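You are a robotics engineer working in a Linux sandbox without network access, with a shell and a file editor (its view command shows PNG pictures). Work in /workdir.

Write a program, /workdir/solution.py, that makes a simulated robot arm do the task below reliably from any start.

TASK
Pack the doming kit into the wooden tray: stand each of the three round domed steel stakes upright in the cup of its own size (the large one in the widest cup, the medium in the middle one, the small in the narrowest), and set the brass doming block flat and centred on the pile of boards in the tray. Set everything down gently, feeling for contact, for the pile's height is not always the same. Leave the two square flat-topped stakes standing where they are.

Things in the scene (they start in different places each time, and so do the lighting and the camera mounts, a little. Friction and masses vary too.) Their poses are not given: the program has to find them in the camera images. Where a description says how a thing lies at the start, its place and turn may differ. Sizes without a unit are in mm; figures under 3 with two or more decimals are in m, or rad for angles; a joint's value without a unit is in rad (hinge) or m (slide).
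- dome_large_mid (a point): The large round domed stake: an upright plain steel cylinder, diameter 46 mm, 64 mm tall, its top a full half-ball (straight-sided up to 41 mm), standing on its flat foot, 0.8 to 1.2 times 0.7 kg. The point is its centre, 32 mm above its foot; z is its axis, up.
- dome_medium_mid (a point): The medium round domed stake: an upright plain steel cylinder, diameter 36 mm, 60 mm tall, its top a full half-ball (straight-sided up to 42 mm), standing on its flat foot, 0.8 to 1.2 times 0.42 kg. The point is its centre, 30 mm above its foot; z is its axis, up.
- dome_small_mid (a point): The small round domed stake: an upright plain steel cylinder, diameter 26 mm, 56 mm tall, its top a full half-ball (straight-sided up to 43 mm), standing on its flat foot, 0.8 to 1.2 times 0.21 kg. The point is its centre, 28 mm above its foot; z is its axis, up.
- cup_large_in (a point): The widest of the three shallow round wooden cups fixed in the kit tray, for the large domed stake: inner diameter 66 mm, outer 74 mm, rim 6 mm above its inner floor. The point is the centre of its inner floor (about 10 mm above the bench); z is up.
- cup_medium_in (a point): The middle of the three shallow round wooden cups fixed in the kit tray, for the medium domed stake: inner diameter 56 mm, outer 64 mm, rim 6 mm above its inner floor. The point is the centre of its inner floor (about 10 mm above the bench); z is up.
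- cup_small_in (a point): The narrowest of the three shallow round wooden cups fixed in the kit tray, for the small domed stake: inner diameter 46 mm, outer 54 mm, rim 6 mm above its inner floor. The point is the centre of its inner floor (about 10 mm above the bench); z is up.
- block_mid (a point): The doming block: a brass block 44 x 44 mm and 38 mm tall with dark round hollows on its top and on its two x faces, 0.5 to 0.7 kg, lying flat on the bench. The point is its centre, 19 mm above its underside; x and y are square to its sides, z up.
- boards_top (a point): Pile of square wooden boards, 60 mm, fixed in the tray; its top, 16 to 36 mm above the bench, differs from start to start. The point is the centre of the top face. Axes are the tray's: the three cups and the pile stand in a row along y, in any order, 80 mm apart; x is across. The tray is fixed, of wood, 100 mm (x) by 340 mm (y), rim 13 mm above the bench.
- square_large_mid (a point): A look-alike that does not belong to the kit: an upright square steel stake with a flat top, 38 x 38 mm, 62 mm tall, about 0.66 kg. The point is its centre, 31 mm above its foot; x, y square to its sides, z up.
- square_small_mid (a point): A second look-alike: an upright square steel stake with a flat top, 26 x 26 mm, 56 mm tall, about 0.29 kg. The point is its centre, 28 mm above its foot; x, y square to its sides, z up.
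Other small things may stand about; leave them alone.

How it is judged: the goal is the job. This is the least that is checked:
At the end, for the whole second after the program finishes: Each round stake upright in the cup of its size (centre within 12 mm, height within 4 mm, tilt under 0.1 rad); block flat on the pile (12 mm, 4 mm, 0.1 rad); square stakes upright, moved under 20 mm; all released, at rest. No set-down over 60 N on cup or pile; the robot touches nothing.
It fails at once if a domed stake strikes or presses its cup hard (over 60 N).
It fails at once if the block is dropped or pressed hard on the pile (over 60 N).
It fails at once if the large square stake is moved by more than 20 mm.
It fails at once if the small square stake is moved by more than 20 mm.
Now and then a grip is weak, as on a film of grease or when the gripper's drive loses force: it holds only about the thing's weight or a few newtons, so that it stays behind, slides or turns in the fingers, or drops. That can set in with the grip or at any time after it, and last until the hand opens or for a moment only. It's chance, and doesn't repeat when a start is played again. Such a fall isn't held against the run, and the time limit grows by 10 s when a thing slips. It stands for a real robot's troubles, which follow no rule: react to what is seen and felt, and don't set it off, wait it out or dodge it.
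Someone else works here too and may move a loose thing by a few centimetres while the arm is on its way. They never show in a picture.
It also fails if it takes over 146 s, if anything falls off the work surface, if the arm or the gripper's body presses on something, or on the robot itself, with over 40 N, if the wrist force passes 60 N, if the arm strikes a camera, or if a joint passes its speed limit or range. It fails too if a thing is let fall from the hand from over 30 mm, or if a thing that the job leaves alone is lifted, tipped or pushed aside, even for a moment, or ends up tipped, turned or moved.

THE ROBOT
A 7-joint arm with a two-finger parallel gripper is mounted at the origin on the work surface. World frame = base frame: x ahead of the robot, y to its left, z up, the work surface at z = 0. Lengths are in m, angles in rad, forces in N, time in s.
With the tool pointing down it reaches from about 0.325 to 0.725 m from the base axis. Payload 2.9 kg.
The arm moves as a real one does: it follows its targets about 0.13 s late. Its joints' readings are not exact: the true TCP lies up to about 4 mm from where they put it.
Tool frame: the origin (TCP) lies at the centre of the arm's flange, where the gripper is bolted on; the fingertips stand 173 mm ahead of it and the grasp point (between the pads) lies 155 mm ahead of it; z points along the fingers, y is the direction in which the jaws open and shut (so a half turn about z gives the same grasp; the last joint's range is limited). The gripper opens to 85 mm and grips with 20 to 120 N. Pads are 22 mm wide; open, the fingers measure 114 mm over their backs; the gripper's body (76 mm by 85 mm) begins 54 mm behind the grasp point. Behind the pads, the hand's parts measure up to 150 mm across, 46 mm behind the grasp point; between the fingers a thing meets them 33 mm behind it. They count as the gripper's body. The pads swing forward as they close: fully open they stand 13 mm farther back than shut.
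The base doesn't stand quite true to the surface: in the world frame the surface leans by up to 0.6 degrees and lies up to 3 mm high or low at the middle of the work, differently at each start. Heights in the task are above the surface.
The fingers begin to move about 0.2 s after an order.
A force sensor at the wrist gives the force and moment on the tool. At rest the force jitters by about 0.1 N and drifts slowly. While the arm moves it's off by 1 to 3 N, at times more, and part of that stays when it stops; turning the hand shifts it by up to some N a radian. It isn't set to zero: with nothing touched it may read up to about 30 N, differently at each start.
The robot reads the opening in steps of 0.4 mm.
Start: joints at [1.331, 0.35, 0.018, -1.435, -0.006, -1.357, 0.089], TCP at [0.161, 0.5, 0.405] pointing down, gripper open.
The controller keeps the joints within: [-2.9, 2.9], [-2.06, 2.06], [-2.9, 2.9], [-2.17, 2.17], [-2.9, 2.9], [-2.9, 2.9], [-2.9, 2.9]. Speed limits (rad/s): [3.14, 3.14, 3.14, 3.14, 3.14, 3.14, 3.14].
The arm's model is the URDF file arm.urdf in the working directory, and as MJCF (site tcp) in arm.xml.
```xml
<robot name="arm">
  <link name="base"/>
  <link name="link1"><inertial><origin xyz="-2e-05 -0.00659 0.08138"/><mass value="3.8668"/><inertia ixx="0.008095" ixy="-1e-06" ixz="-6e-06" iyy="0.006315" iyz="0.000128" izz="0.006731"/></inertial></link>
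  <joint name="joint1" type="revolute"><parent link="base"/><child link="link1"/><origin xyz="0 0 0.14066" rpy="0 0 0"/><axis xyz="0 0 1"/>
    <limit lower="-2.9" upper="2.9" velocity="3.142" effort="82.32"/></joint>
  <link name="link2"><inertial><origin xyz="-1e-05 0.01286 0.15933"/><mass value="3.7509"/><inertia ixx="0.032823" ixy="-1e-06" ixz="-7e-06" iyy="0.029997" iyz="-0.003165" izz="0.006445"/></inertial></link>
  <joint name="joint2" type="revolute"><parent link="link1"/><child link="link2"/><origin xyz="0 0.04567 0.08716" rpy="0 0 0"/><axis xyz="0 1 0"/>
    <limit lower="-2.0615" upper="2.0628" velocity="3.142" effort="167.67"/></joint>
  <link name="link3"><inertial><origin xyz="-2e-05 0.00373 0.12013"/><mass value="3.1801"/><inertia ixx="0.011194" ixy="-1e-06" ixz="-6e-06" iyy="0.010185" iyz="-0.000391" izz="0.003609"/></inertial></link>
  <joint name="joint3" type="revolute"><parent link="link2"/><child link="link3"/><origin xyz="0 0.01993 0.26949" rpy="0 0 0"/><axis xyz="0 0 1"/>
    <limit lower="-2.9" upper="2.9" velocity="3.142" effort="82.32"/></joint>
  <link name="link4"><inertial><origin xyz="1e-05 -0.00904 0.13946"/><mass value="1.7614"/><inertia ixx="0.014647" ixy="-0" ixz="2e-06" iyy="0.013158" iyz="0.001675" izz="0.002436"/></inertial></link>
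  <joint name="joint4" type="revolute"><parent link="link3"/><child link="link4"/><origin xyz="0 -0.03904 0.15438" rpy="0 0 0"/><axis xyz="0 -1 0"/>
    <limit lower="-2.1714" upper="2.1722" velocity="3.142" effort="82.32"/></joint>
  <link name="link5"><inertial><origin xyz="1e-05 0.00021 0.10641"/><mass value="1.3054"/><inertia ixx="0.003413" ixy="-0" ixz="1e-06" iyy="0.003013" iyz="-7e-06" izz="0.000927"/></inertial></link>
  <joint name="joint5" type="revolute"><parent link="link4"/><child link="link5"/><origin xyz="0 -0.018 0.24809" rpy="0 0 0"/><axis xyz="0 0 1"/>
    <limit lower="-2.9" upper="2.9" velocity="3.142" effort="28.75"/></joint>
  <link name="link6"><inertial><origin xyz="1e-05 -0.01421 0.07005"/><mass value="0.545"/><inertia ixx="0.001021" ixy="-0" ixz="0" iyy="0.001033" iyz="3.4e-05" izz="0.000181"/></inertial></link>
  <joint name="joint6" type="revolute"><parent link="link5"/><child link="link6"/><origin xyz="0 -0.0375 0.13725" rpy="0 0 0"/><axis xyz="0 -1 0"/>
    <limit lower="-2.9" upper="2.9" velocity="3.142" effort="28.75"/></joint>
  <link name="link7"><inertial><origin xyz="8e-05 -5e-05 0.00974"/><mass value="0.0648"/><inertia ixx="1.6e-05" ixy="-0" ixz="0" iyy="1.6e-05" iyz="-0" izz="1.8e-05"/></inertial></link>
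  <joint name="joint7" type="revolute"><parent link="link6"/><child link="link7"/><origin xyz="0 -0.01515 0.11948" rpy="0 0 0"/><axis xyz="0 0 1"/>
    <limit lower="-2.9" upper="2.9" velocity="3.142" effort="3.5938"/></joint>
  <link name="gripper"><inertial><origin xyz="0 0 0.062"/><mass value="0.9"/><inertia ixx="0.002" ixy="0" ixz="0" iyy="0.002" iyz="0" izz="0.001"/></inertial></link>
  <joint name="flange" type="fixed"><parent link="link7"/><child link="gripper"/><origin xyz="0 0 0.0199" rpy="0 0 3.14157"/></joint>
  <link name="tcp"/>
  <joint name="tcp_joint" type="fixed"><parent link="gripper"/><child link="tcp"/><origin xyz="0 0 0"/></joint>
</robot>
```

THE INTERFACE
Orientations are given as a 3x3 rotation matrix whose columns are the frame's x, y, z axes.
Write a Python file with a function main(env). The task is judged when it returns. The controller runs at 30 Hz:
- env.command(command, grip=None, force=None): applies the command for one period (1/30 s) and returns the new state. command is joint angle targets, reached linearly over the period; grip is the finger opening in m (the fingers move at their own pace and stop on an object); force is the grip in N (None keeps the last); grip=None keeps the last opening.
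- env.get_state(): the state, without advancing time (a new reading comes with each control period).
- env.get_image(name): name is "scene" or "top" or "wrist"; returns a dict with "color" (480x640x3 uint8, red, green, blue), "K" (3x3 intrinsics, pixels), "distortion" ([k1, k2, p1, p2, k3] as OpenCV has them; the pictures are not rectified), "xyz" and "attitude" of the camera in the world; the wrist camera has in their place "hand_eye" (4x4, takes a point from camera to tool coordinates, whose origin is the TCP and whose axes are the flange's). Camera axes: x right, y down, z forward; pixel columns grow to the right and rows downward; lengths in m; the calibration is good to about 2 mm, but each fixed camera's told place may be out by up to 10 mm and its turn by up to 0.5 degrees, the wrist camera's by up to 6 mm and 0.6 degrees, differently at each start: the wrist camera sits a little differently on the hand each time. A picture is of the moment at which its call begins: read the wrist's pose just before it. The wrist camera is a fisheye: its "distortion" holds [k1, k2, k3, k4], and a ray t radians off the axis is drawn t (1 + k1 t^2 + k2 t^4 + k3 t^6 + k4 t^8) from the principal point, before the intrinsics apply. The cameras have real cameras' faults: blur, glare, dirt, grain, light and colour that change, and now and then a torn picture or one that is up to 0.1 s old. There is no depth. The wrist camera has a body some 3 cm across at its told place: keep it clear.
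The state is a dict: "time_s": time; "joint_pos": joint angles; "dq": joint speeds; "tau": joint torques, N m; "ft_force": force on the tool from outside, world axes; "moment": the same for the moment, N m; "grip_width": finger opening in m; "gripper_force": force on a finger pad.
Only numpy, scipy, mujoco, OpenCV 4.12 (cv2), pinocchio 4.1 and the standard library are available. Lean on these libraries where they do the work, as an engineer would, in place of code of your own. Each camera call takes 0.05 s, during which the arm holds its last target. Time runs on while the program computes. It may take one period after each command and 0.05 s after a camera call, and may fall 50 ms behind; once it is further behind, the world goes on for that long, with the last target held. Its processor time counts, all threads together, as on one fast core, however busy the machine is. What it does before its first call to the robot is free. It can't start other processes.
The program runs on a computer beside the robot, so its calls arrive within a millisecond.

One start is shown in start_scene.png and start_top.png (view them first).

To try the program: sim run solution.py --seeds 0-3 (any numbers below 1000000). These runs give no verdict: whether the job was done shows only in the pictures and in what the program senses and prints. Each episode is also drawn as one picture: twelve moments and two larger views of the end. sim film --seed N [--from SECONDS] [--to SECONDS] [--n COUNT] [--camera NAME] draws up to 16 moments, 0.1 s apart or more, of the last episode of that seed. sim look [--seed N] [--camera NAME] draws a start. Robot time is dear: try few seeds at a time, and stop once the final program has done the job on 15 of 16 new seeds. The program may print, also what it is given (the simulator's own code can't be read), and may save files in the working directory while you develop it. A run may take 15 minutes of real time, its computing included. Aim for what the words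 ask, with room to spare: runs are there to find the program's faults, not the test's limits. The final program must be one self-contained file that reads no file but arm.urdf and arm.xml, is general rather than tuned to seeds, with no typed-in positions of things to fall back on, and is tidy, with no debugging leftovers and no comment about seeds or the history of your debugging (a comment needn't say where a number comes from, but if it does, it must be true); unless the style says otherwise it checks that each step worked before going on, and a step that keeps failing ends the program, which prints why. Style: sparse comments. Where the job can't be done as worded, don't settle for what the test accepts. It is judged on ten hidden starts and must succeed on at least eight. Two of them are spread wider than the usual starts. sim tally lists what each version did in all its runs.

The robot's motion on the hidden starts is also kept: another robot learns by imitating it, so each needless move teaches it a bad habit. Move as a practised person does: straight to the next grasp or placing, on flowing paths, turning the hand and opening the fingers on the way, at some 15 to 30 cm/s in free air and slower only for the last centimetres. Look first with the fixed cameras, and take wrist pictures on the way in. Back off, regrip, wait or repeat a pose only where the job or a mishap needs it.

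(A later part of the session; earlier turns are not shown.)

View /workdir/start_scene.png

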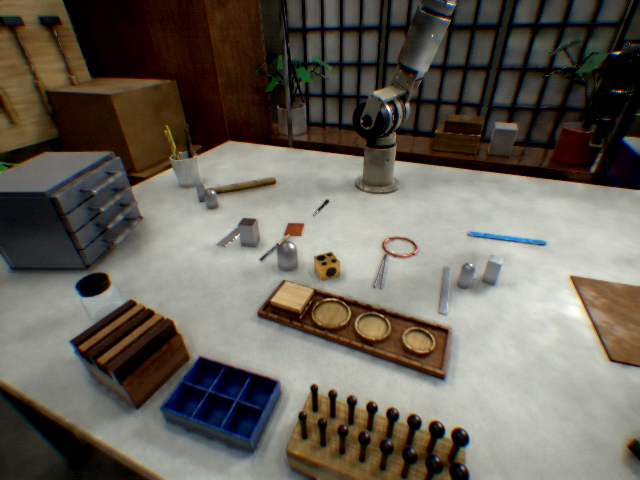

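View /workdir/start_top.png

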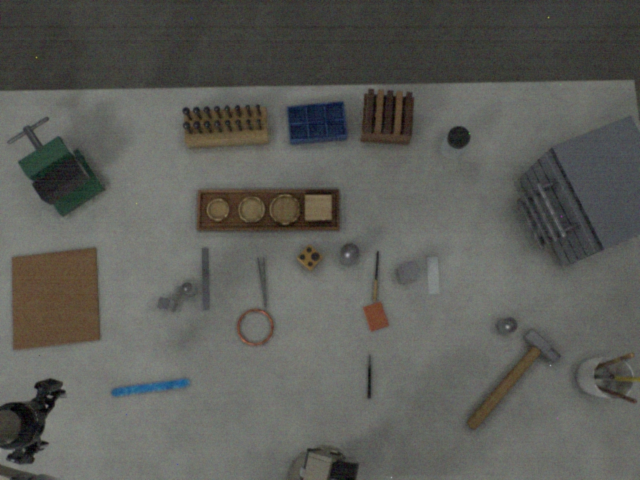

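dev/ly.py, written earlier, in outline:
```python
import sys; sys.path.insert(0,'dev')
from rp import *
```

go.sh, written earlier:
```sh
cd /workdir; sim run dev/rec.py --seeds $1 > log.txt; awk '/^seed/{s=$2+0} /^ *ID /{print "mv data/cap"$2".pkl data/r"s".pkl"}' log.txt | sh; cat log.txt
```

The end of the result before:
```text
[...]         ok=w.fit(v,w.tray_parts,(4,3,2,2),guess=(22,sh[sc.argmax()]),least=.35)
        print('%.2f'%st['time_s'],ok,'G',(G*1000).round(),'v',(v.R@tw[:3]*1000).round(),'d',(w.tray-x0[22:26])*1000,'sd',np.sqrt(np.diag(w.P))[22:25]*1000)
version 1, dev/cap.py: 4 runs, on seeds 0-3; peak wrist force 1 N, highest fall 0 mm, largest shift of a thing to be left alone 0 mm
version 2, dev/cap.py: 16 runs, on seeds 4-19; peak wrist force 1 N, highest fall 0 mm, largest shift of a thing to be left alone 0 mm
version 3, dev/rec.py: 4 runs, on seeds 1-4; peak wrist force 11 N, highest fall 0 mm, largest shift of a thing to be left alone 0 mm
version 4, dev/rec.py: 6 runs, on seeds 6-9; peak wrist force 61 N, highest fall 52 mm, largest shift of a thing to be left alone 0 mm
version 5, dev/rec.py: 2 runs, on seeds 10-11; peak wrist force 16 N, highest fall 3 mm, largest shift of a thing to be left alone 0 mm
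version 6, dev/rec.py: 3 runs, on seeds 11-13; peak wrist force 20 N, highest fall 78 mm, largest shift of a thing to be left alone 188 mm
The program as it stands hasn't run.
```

```bash
cd /workdir && sed -n 352,472p solution.py; cat dev/go.sh; cat dev/ims.py; ls data pics; sim --help
```

```bash
cd /workdir && OMP_NUM_THREADS=1 python dev/ly.py
```

```text
    BENCH, PILE, TRAY = 18, 21, 22
    MIDDLE = np.array([0.5, 0.0])

    def __init__(self):
        self.block = Thing("block", 0.044, 0.038, mass=0.60, channel=BLUE)
        self.kit = [Thing("large stake", 0.046, 0.064, True, 0.70, 0.037),
                    Thing("medium stake", 0.036, 0.060, True, 0.42, 0.032),
                    Thing("small stake", 0.026, 0.056, True, 0.21, 0.027), self.block]
        self.squares = [Thing("large square stake", 0.038, 0.062), Thing("small square stake", 0.026, 0.056)]
        self.things = self.kit + self.squares
        for n, thing in enumerate(self.things):
            thing.index = self.TRAY + 4 * (n + 1)
        self.slot, self.suspect = {}, {}
        self.clutter = self.litter = self.first = self.origins = None
        fixed, wrist = [0.006] * 3 + [0.006] * 3, [0.0035] * 3 + [0.006] * 3
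        sigma = np.array(2 * fixed + wrist + [0.0025, 0.006, 0.006, 0.008] + 7 * [0.03, 0.03, 0.001, 0.3])
        self.x, self.P = np.zeros(len(sigma)), np.diag(sigma ** 2)
        self.x[self.PILE] = (PILE_LOW + PILE_HIGH) / 2

    def bench(self, xy):
        return self.x[self.BENCH] + (xy - self.MIDDLE) @ self.x[self.BENCH + 1:self.BENCH + 3]

    def pose(self, thing):
        return self.x[thing.index:thing.index + 4].copy()

    def xy(self, thing):
        return self.pose(thing)[:2]

    @property
    def tray(self):
        return self.x[self.TRAY:self.TRAY + 4]

    def place(self, points, pose):
        points = points @ turn(pose[3]).T + pose[:3]
        points[..., 2] += self.bench(points[..., :2])
        return points

    def body(self, thing):
        return self.place(thing.shape(thing.lying), self.pose(thing))

    def foot(self, thing):
        return self.place(np.zeros(3), self.pose(thing))

    def seat(self, thing):
        """Where the thing's foot belongs."""
        return self.place(np.array([0, self.slot[thing], CUP_FLOOR if thing.domed else self.x[self.PILE]]), self.tray)

    def is_seated(self, thing):
        return not thing.lying and np.linalg.norm(self.xy(thing) - self.seat(thing)[:2]) < CENTRED

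    def over_tray(self, xy, margin=0.0):
        local = (xy - self.tray[:2]) @ turn(self.tray[3])[:2, :2]
        return (np.abs(local) < np.array(TRAY_SIZE[:2]) / 2 + margin).all(-1)

    def support(self, xy, lying):
        """Height above the bench at which a thing would rest."""
        over_pile = np.linalg.norm(xy - self.seat(self.block)[:2], axis=-1) < PILE_SIDE / 2
        return np.where(over_pile, self.x[self.PILE], self.over_tray(xy) * (TRAY_SIZE[2] if lying else CUP_FLOOR))

    def relocate(self, thing, pose, sigma=(0.01, 0.01, 0.001, 0.3)):
        i = slice(thing.index, thing.index + 4)
        self.x[i] = pose
        self.P[i, :] = self.P[:, i] = 0
        self.P[i, i] = np.diag(sigma) ** 2

    def loosen(self, index, sigma):
        """Allow for the arm's own error changing from one pose to the next."""
        i = np.arange(index, index + 3)
        self.P[i, i] += np.square([sigma, sigma, sigma / 2])

    def aim(self, view):
        view.correct(self.x[self.CAMERA[view.name]])
        return view

    def part(self, view, thing, pose=None, lying=None, count=40):
        pose = self.pose(thing) if pose is None else pose
        cloud = self.place(thing.shape(thing.lying if lying is None else lying), pose)
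        # From above, steel on wood differs in colour more than in brightness.
        if not self.over_tray(pose[:2]):
            channel, polarity = thing.channel, 1
        elif thing.domed and view.name != "scene":
            channel, polarity = WARMTH, 1
        else:
            channel, polarity = thing.channel, 0
        return Part(cloud, thing.index, channel, polarity, count)

    def slot_part(self, thing, y):
        cloud = ring(thing.cup_radius, CUP_RIM) if thing.domed else border(PILE_SIDE, PILE_SIDE, self.x[self.PILE])
        return Part(self.place(cloud + [0, y, 0], self.tray), self.TRAY, GREEN, -1, 40, HAND | LOOSE, not thing.domed)

    def tray_parts(self):
        frame = Part(self.place(box(*TRAY_SIZE[:2], 0, TRAY_SIZE[2]), self.tray), self.TRAY, BLUE, 1, 80, HAND | LOOSE)
        return [frame] + [self.slot_part(thing, y) for thing, y in self.slot.items()]

    def constraints(self, view, part, span, size):
        """Normal equations that pull the part's silhouette onto the picture's edges, and how well it fits."""
        points, uv, normal, gain = view.trace(part)
        offset, trust = view.find_edges(part, uv, normal, span)
        seen = view.visible(uv, part.behind)
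        trust = trust * seen
        J = np.zeros((len(uv), size))
        local = gain @ view.R
        J[:, self.CAMERA[view.name]] = camera = np.c_[-local, np.cross(local, (points - view.eye) @ view.R)]
        # The wrist camera reads its rows one after another while it moves.
        offset -= camera @ view.twist * READOUT * (uv[:, 1] / len(view.color) - 0.5)
        weight = trust / (1 + (offset / (0.4 * span)) ** 2) ** 2 / (0.3 * span) ** 2
        if part.index is not None:
            i = part.index
            lever = points[:, :2] - self.x[i:i + 2]
            J[:, i:i + 4] = np.c_[gain, gain[:, 1] * lever[:, 0] - gain[:, 0] * lever[:, 1]]
            J[:, self.BENCH:self.BENCH + 3] = gain[:, 2:] * np.c_[np.ones(len(uv)), points[:, :2] - self.MIDDLE]
            J[:, self.PILE] = gain[:, 2] * part.is_pile
            J[:, -6:] = camera
        # Blur and shadow swell or shift a whole outline a little.
        bias = np.c_[np.ones(len(uv)), normal]
        weighted = bias * weight[:, None]
        W = np.diag(weight) - weighted @ np.linalg.solve(bias.T @ weighted + np.diag([4, 10, 10]), weighted.T)
        quality = np.sum(trust * (np.abs(offset) < 1.5)) / max(seen.sum(), 0.5 * len(uv))
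        return J.T @ W @ J, J.T @ W @ offset, quality

    def fit(self, view, parts, spans=(4, 3, 2), guess=None, least=0.0):
cd /workdir; sim run dev/rec.py --seeds $1 > log.txt; awk '/^seed/{s=$2+0} /^ *ID /{print "mv data/cap"$2".pkl data/r"s".pkl"}' log.txt | sh; cat log.txt
python dev/unz.py
import sys,pickle,cv2,numpy as np
log=pickle.load(open(f'data/r{sys.argv[1]}.pkl','rb')); t0,t1=map(float,sys.argv[2:4]); out=[]; t=0
for e in log:
    if e[0]!='i': t=e[-1]['time_s']
    elif t0<=t<=t1:
        c=e[2]['color']; a=(255*(c[...,::-1]/np.percentile(c,97)).clip(0,1)**.8).astype('u1').copy(); cv2.putText(a,'%.2f'%t,(5,20),0,.7,(0,255,255),2); out.append(a)
out=out[:12]
while len(out)%3: out.append(out[0]*0)
cv2.imwrite('pics/z.png',np.vstack([np.hstack(out[i:i+3]) for i in range(0,len(out),3)]))
data:
r1.pkl
r11.pkl
r12.pkl
r13.pkl
r2.pkl
r3.pkl
r4.pkl
r6.pkl
r7.pkl
r8.pkl
r9.pkl
s0.pkl
s1.pkl
s10.pkl
s11.pkl
s12.pkl
s13.pkl
s14.pkl
s15.pkl
s16.pkl
s17.pkl
s18.pkl
s19.pkl
s2.pkl
s3.pkl
s4.pkl
s5.pkl
s6.pkl
s7.pkl
s8.pkl
s9.pkl

pics:
a.png
b.png
c.png
film_21_1.png
film_24_2.png
film_24_3.png
film_24_4.png
film_28_6.png
film_28_7.png
film_28_8.png
film_28_9.png
film_30_6.png
film_30_7.png
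film_32_10.png
film_32_11.png
film_35_11.png
film_35_12.png
film_35_13.png
look_1.png
look_2.png
look_3.png
m_scene0.png
m_scene1.png
m_top0.png
m_top1.png
part_0_10.png
part_1_10.png
z.png
z0.png
z1.png
z2.png
z3.png
z4.png
usage: sim [-h] {run,look,film,tally} ...

positional arguments:
  {run,look,film,tally}

options:
  -h, --help            show this help message and exit
```

```text
12 16.6 | wrist 0.32 [588.   5.] 0.00 ch1 | top 0.34 [624.  32.] 1.57 ch1 | scene 0.40 [603.  26.] 2.75 ch1
12 18.4 | wrist 0.28 [585.   2.] 0.00 ch1 | top 0.28 [540.  23.] 0.00 ch0 | scene 0.39 [603.  20.] 2.75 ch1
12 19.9 | wrist 0.32 [588.   2.] 0.00 ch1 | top 0.28 [642. -16.] 3.14 ch0 | scene 0.39 [603.  20.] 2.75 ch1
13 7.9 | wrist 0.46 [461.  27.] 1.18 ch1 | top 0.36 [473.  30.] 1.18 ch1 | scene 0.48 [470.  27.] 1.18 ch1
13 10.0 | wrist 0.39 [467.  30.] 1.18 ch1 | top 0.37 [485.  87.] 0.00 ch1 | scene 0.48 [470.  27.] 1.18 ch1
13 10.5 | wrist 0.39 [467.  30.] 1.18 ch1 | top 0.34 [485.  84.] 0.00 ch1 | scene 0.48 [470.  27.] 1.18 ch1
13 19.7 | wrist 0.38 [526. -67.] 1.57 ch1 | top 0.33 [541. -13.] 3.14 ch0 | scene 0.43 [526. -70.] 1.57 ch1
13 20.4 | wrist 0.38 [526. -67.] 1.57 ch1 | top 0.36 [556. -13.] 4.71 ch0 | scene 0.42 [526. -70.] 1.57 ch1
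13 29.0 | wrist 0.35 [479.  37.] 1.96 ch1 | top 0.36 [533. -26.] 1.57 ch0 | scene 0.53 [485.  25.] 5.11 ch1
13 30.8 | wrist 0.35 [485.  25.] 5.11 ch1 | top 0.34 [467.  13.] 2.36 ch1 | scene 0.53 [485.  25.] 5.11 ch1
```

View /workdir/pics/z.png

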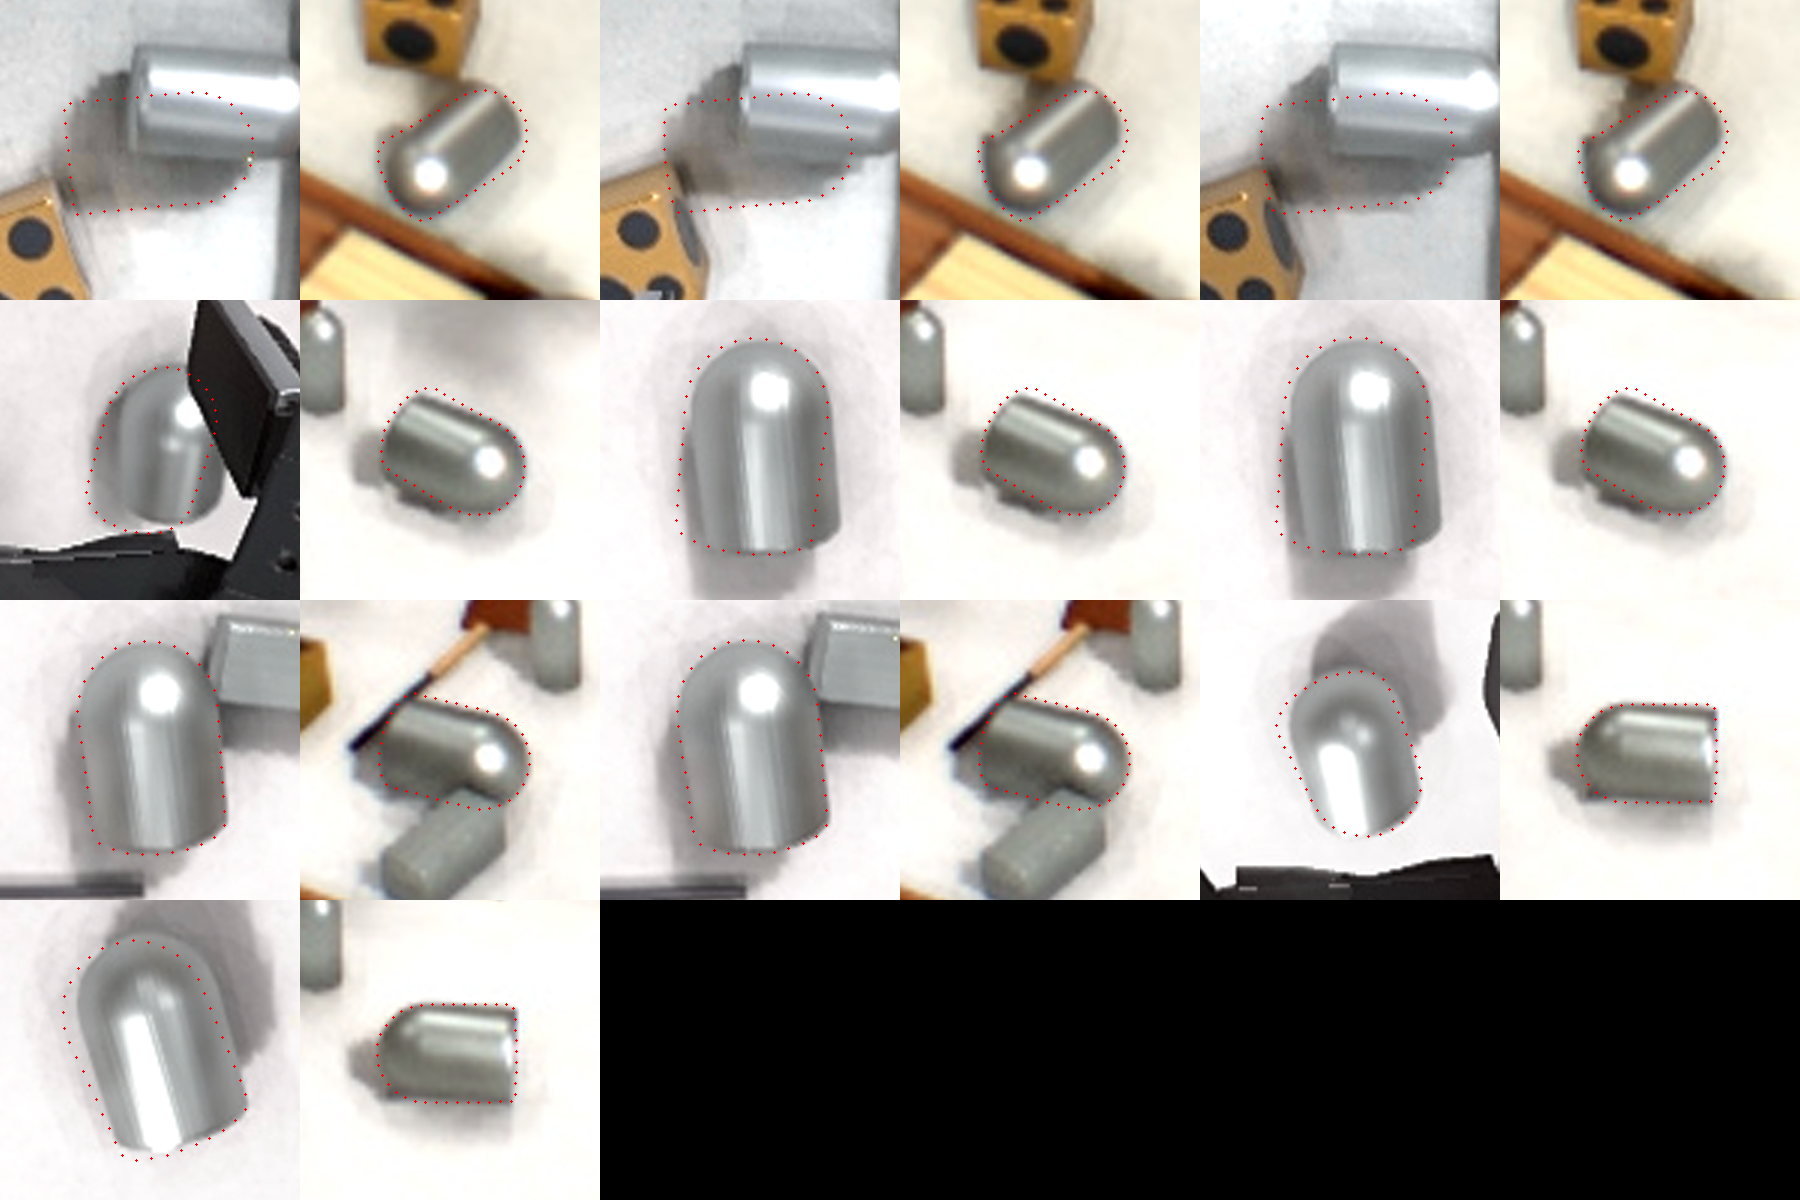

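```bash
cd /workdir && cat > dev/ly2.py <<'E'
import sys; sys.path.insert(0,'dev')
from ly import *
out=[]
for r,k,t0,t1,c in ((12,1,16,19,(.6,.02)),(13,0,7,10.2,(.47,.03)),(13,0,19,20,(.526,-.07)),(13,0,28,31,(.485,.025))):
    for p,w,vs,st in triples(r,t0,t1):
        t=w.kit[k]; cells=np.array(c)+square(.06,.003); o='%d %.1f'%(r,st['time_s'])
        W,T,S=[w.aim(v) for v in vs]
        sc,y=w.score_map([S],t,cells,np.ones(cells.shape[:2],bool),True); xy=cells.reshape(-1,2)[sc.argmax()]; y=y.flat[sc.argmax()]
        sh=disc(.012,.001)
        for ch,pol,bl in ((GREEN,1,1.),(GREEN,0,1.),(GREEN,0,1.6),(WARMTH,-1,1.6),(WARMTH,-1,3.)):
            best=[]
            for yy in np.r_[y+np.arange(-6,7)*.06,y+np.pi+np.arange(-6,7)*.06]:
                pt=w.part(W,t,np.r_[xy,0,yy],True); pt.channel=ch; pt.polarity=pol
                a=W.match(pt,sh,bl); b=S.match(w.part(S,t,np.r_[xy,0,yy],True),sh); n=(a+b).argmax(); best.append((a[n]+b[n],a[n],b[n],*(xy+sh[n]),yy))
            b=max(best); o+=' | %.2f %.2f %d %d %.2f'%(b[1],b[2],b[3]*1e3,b[4]*1e3,wrap(b[5]))
            if (ch,pol,bl)==(GREEN,0,1.): B=b
        print(o)
        v=W; Z=3; uv=v.trace(w.part(v,t,np.r_[B[3:5],0,B[5]],True))[1]; m=np.int32(uv.mean(0)*Z)
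        c3=cv2.GaussianBlur(np.float32(v.color),(0,0),1.5)+6
        for im in ((255*(v.color[...,::-1]/np.percentile(v.color,97)).clip(0,1)),np.dstack([128+2000*v.warmth()]*3),np.dstack([128+2000*(lambda x:x-np.median(x))(np.log(c3[...,0]/c3[...,1]))]*3)):
            a=cv2.resize(im.clip(0,255).astype('u1'),None,fx=Z,fy=Z,interpolation=2)
            for u in uv: cv2.circle(a,tuple(np.int32((u+.5)*Z)),1,(0,0,255),-1)
            out.append(a[m[1]-150:m[1]+150,m[0]-150:m[0]+150])
out+= [out[0]*0]*(-len(out)%6)
cv2.imwrite('pics/z.png',np.vstack([np.hstack(out[i:i+6]) for i in range(0,len(out),6)]))
E
OMP_NUM_THREADS=1 python dev/ly2.py
```

View /workdir/pics/z.png

```text
12 16.6 | 0.33 0.43 610 20 -0.09 | 0.52 0.39 610 19 -0.15 | 0.46 0.43 610 20 -0.09 | 0.07 0.52 610 22 -0.15 | 0.09 0.52 610 22 -0.15
12 18.4 | 0.29 0.46 610 16 -0.15 | 0.41 0.46 610 16 -0.15 | 0.38 0.46 610 16 -0.15 | 0.07 0.46 609 15 -0.15 | 0.08 0.46 610 16 -0.15
13 7.9 | 0.39 0.54 470 28 1.36 | 0.45 0.54 470 28 1.36 | 0.39 0.55 471 28 1.30 | 0.10 0.55 471 28 1.30 | 0.11 0.55 471 28 1.30
13 10.0 | 0.51 0.53 470 28 1.36 | 0.55 0.53 470 28 1.36 | 0.51 0.53 470 28 1.36 | 0.10 0.55 471 28 1.36 | 0.12 0.55 471 28 1.36
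13 19.7 | 0.39 0.41 527 -68 1.57 | 0.45 0.41 527 -68 1.57 | 0.41 0.41 527 -68 1.57 | 0.09 0.44 527 -69 1.63 | 0.10 0.45 527 -70 1.63
13 29.0 | 0.50 0.52 483 25 -1.30 | 0.57 0.52 483 25 -1.30 | 0.56 0.52 483 25 -1.30 | 0.09 0.53 483 25 -1.36 | 0.10 0.53 483 25 -1.36
13 30.8 | 0.50 0.44 482 23 -1.30 | 0.59 0.44 482 23 -1.30 | 0.57 0.44 482 23 -1.30 | 0.07 0.52 483 24 -1.36 | 0.07 0.53 483 25 -1.36
```

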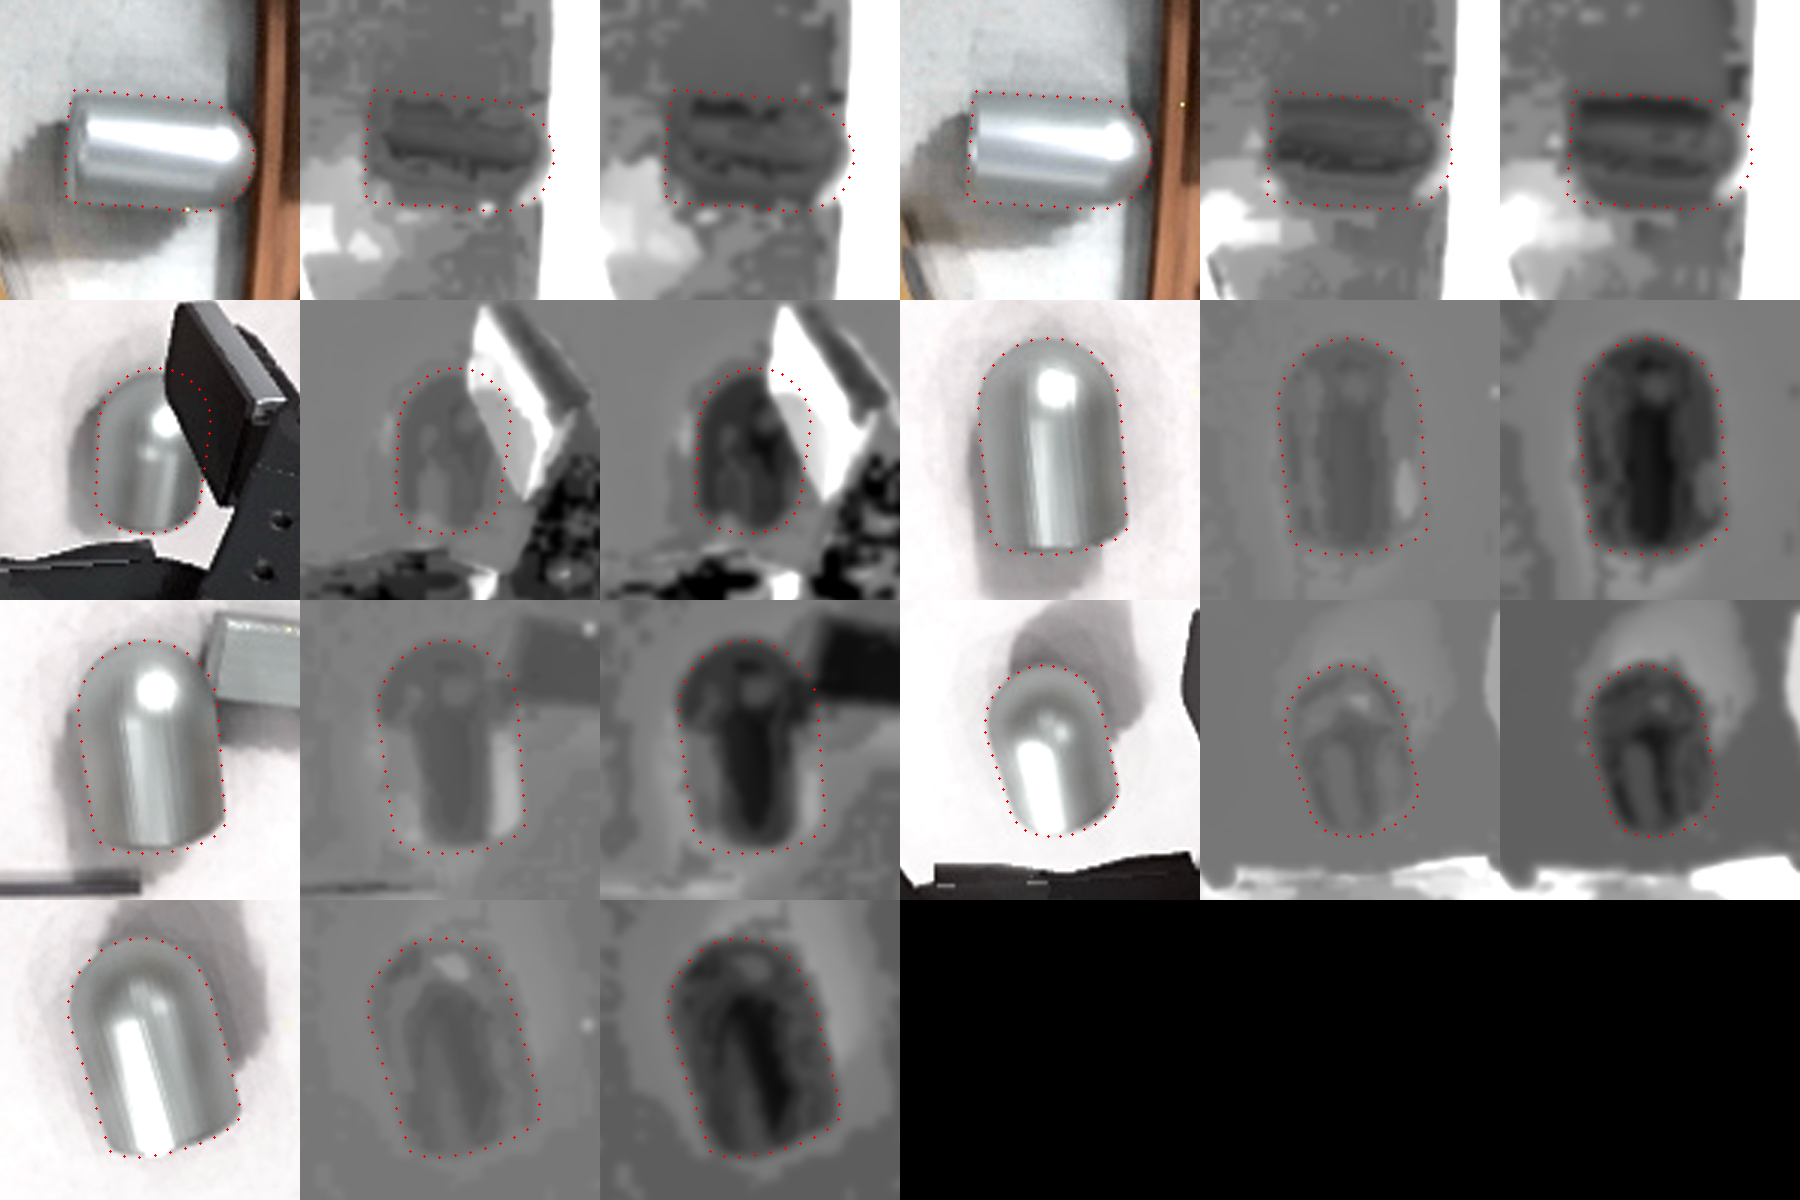

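```bash
cd /workdir && cat log.txt | cut -c1-200; cat dev/tr.py
```

```text
seed 11: ran (8.07 s, 1.08 s of it while the program computed)
  peaks (forces smoothed over 0.04 s; joint_speed as a share of its limit): {'wrist_N': 8.71, 'joint_speed': 0.2}
  printed:
      4.37 grasp block 42.8 foot [ -0.   -0.  184.8] yaw 1.36 tilt 0.00 crowd [0.] gap 92
      5.18 track_tray False [ 612.1  -89.1    0.3 -139.1] [9.9 0.  0.  0.  0. ]
       TEST DROP at 5.22
    5.5 s, block: slipped out of the fingers
      6.43 best_spot block 3 35 0.00 [564.2   7.7   0.    0. ] lying False
      6.43 best_spot block 3 101 0.50 [609.2 178.7   0.    0. ] lying False
      6.43 find_near True q [62.9 35.1] [609.8 179.9   0.5  14.4]
      6.67 shows_hollows False
      6.72 shows_hollows False
      6.77 shows_hollows False
    Stopped: the block has tumbled off its underside, and this program cannot right it.
    ID 1794592398
seed 12: ran (31.4 s, 5.53 s of it while the program computed)
  peaks (forces smoothed over 0.04 s; joint_speed as a share of its limit): {'wrist_N': 10.24, 'joint_speed': 0.31}
  printed:
      4.05 grasp large stake 43.6 foot [ -0.5  -0.  193.9] yaw 1.26 tilt 0.00 crowd [0.] gap 102
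       TEST DROP at 4.88
    5.2 s, large stake: slipped out of the fingers
      5.37 best_spot large stake 3 35 0.28 [620.  210.9   0.  785.4] lying True
      5.37 best_spot large stake 3 101 0.28 [620.  210.9   0.  785.4] lying True
      5.37 find_near False q [28.8 28.7] [620.  210.9   0.  785.4]
      5.37 best_spot large stake 2 175 0.31 [ 588.  176.    0. 3927.] lying True
      7.42 best_spot large stake 3 35 0.36 [627. 227.   0.   0.] lying False
      7.42 best_spot large stake 3 101 0.39 [627. 230.   0.   0.] lying False
      7.42 find_near True q [59.9 63.4] [627.9 228.6  -0.1  15. ]
      9.59 grasp large stake 43.6 foot [  0.   -0.  193.8] yaw 1.07 tilt 0.00 crowd [0.] gap 26
      12.11 set_down err [ 1.  -0.5 -0.4] inhand [0. 0. 0.] yaw 0.95 crowd [0.3]
      12.53 confirm wrist large stake True [0.54] q0.40 off [0.2 0.5]
      14.86 grasp medium stake 33.7 foot [ -0.2  -0.  191.7] yaw 1.47 tilt 0.00 crowd [0.1] gap 26
       TEST DROP at 15.43
    15.8 s, medium stake: slipped out of the fingers
      16.61 best_spot medium stake 3 35 0.21 [ 586.9    8.7    0.  5890.5] lying True
      16.61 best_spot medium stake 3 101 0.22 [610.9  20.7   0.    0. ] lying True
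      16.61 find_near False q [48.7 48.5] [479.   33.4   0.1 -89.9]
      16.61 best_spot medium stake 2 175 0.25 [ 600.    24.     0.  2748.9] lying True
      18.44 best_spot medium stake 3 35 0.23 [585.   3.   0.   0.] lying True
      18.44 best_spot medium stake 3 101 0.23 [585.   3.   0.   0.] lying True
      18.44 find_near False q [48.7 48.5] [479.   33.4   0.1 -89.9]
      18.44 best_spot medium stake 2 175 0.25 [ 608.    16.     0.  5890.5] lying True
      19.98 best_spot medium stake 3 35 0.22 [587.   4.   0.   0.] lying True
      19.98 best_spot medium stake 3 101 0.22 [587.   4.   0.   0.] lying True
      19.98 find_near False q [48.7 48.5] [479.   33.4   0.1 -89.9]
      23.93 best_spot medium stake 2 175 0.26 [ 608.    16.     0.  5890.5] lying True
      27.63 best_spot medium stake 3 35 0.21 [587.   4.   0.   0.] lying True
      27.63 best_spot medium stake 3 101 0.21 [587.   4.   0.   0.] lying True
      27.63 find_near False q [48.7 48.5] [479.   33.4   0.1 -89.9]
      27.63 best_spot medium stake 2 175 0.27 [ 416.    28.     0.  4712.4] lying True
    Stopped: the medium stake is not to be found at rest.
    ID 1957589894
seed 13: ran (45.4 s, 6.98 s of it while the program computed)
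  peaks (forces smoothed over 0.04 s; joint_speed as a share of its limit): {'wrist_N': 19.64, 'joint_speed': 0.66}; upsets: ['dome_large was moved 32 mm at 1.6 s']
  printed:
      1.83 track large stake True True [-0.04, 0.58] q0.61 [307.1 296.9  -0.1]
      3.43 grasp large stake 43.6 foot [ -1.3   0.  193.9] yaw 1.27 tilt 0.00 crowd [0.] gap 1000
       TEST DROP at 4.27
    4.6 s, large stake: slipped out of the fingers
      4.75 best_spot large stake 3 35 0.27 [422.4 169.1   0.    0. ] lying False
      4.75 best_spot large stake 3 101 0.27 [422.4 169.1   0.    0. ] lying False
      4.75 find_near True q [36.1  1.6] [422.8 168.7   0.3 -49.9]
      5.46 track large stake False False [0.09, 0.19] q0.02 [422.8 168.7   0.2]
      5.74 track large stake False False [0.08, 0.16] q0.02 [422.8 168.7   0.2]
      6.03 track large stake False False [0.1, 0.26] q0.02 [422.8 168.7   0.2]
      6.31 track large stake False False [0.09, 0.26] q0.02 [422.8 168.7   0.2]
      6.59 track large stake False False [0.1, 0.26] q0.02 [422.8 168.7   0.2]
      6.88 track large stake False False [0.09, 0.26] q0.02 [422.8 168.7   0.2]
    6.9 s, large stake: not where it was
      7.96 best_spot large stake 3 35 0.00 [371.9 117.7   0.    0. ] lying False
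      7.96 best_spot large stake 3 101 0.34 [ 470.9   30.7    0.  1178.1] lying True
      7.96 find_near False q [36.1  1.6] [ 470.9   30.7    0.  1178.1]
      7.96 best_spot large stake 2 175 0.39 [ 472.    32.     0.  1178.1] lying True
      10.05 best_spot large stake 3 35 0.35 [ 469.    29.     0.  1178.1] lying True
      10.05 best_spot large stake 3 101 0.35 [ 469.    29.     0.  1178.1] lying True
      10.05 find_near True q [42.5 45.9] [ 468.3   29.1   -0.3 1217.1]
      10.59 best_spot large stake 3 35 0.36 [ 468.3   29.1    0.  1178.1] lying True
      10.59 best_spot large stake 3 101 0.36 [ 468.3   29.1    0.  1178.1] lying True
      10.59 find_near True q [44.6 48.8] [ 468.2   29.    -0.2 1213.4]
      10.59 choose_lying_grasp [121.3   0.  580. ]
      12.72 grasp large stake 45.1 foot [  6.6  -0.  188.1] yaw 1.21 tilt 0.00 crowd [1.] gap 14
      15.49 set_down err [ 1.5  0.  -0.1] inhand [0. 0. 0.] yaw 1.44 crowd [0.]
      15.49 choose_lying_grasp [144.3  79.    0. ]
      16.24 track large stake False False [0.3, 0.31] q0.15 [526.3 -67.7  -0.4]
      16.52 track large stake False False [0.28, 0.32] q0.19 [526.3 -67.7  -0.7]
      16.81 track large stake False False [0.26, 0.32] q0.28 [526.3 -67.7  -1.2]
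      17.09 track large stake False False [0.26, 0.35] q0.21 [526.3 -67.7  -1.8]
      17.37 track large stake False False [0.26, 0.33] q0.19 [526.3 -67.7  -2.2]
      17.63 track large stake False False [0.23, 0.34] q0.46 [526.3 -67.7  -2.5]
    17.7 s, large stake: not where it was
      19.78 best_spot large stake 3 35 0.29 [ 525.7  -69.3    0.  1570.8] lying True
      19.78 best_spot large stake 3 101 0.29 [ 525.7  -69.3    0.  1570.8] lying True
      19.78 find_near True q [45.1 43. ] [ 525.8  -68.7   -0.  1592.6]
      20.43 best_spot large stake 3 35 0.31 [ 525.8  -68.7    0.  1570.8] lying True
      20.43 best_spot large stake 3 101 0.31 [ 525.8  -68.7    0.  1570.8] lying True
      20.43 find_near True q [45.4 42.8] [ 526.1  -68.     0.1 1591.2]
      20.43 choose_lying_grasp [-155.   -79.    89.8]
      24.37 track large stake False False [0.36, 0.36] q0.29 [526.1 -68.   -2.7]
      24.65 track large stake False False [0.34, 0.34] q0.28 [526.  -68.2  -2.7]
      24.93 track large stake False False [0.34, 0.34] q0.29 [526.  -68.2  -2.7]
      26.60 grasp large stake 43.6 foot [ 13.9   0.  179.4] yaw -1.55 tilt -0.79 crowd [0.] gap 20
       TEST DROP at 27.17
    27.4 s, large stake: slipped out of the fingers
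      29.05 best_spot large stake 3 35 0.17 [554.1 -39.    0.    0. ] lying False
      29.05 best_spot large stake 3 101 0.35 [ 485.1   27.     0.  5105.1] lying True
      29.05 find_near True q [53.8 58.2] [ 482.2   25.7   -0.6 4987.6]
      30.84 best_spot large stake 3 35 0.33 [ 485.2   25.7    0.  5105.1] lying True
      30.84 best_spot large stake 3 101 0.34 [ 485.2   25.7    0.  5105.1] lying True
      30.84 find_near False q [28.1 28. ] [ 485.2   25.7    0.  5105.1]
      30.84 best_spot large stake 2 175 0.34 [ 360.  -124.     0.  3534.3] lying True
      33.23 best_spot large stake 3 35 0.00 [ 309. -175.    0.    0.] lying False
      33.23 best_spot large stake 3 101 0.24 [ 483.    26.     0.  5105.1] lying True
      33.23 find_near False q [28.1 28. ] [ 485.2   25.7    0.  5105.1]
      33.23 best_spot large stake 2 175 0.34 [ 484.    28.     0.  5105.1] lying True
      35.43 best_spot large stake 3 35 0.34 [ 484.    25.     0.  5105.1] lying True
      35.43 best_spot large stake 3 101 0.35 [ 484.    25.     0.  5105.1] lying True
      35.43 find_near False q [28.7 27.8] [ 484.    25.     0.  5105.1]
      38.67 best_spot large stake 2 175 0.39 [ 484.    28.     0.  5105.1] lying True
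      41.83 best_spot large stake 3 35 0.33 [ 484.    25.     0.  5105.1] lying True
      41.83 best_spot large stake 3 101 0.33 [ 484.    25.     0.  5105.1] lying True
      41.83 find_near False q [31.3 32.5] [ 484.    25.     0.  5105.1]
      41.83 best_spot large stake 2 175 0.36 [ 360.  -124.     0.  3534.3] lying True
    Stopped: the large stake is not to be found at rest.
    ID 868013108
seed 11 drawn, picture: /workdir/pics/film_35_11.png
seed 12 drawn, picture: /workdir/pics/film_35_12.png
seed 13 drawn, picture: /workdir/pics/film_35_13.png
3 run
import sys,pickle; sys.path.insert(0,'.')
from solution import *
np.set_printoptions(precision=1,suppress=True,linewidth=200)
log=pickle.load(open(f'data/r{sys.argv[1]}.pkl','rb')); t0,t1=map(float,sys.argv[2:4]); st=int(sys.argv[4]) if len(sys.argv)>4 else 1
arm=Arm(type('E',(),{'get_state':lambda s:log[0][1]})()); g=lambda q:(lambda T:(T.translation+.155*T.rotation[:,2])*1000)(arm.tool(q)); t=0
for k,e in enumerate(log):
    if e[0]=='c':
        s=e[3]; t=s['time_s']
        if t0<=t<=t1 and k%st==0: print('%.3f'%t,g(e[1]),g(s['joint_pos']),'F',s['ft_force'],'M',s['moment']*100,'grip %.0f %.1f %.0f'%((e[2] or 0)*1000,s['grip_width']*1000,s['gripper_force']))
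    elif e[0]=='i' and t0<=t<=t1: print('  picture',e[1])
```

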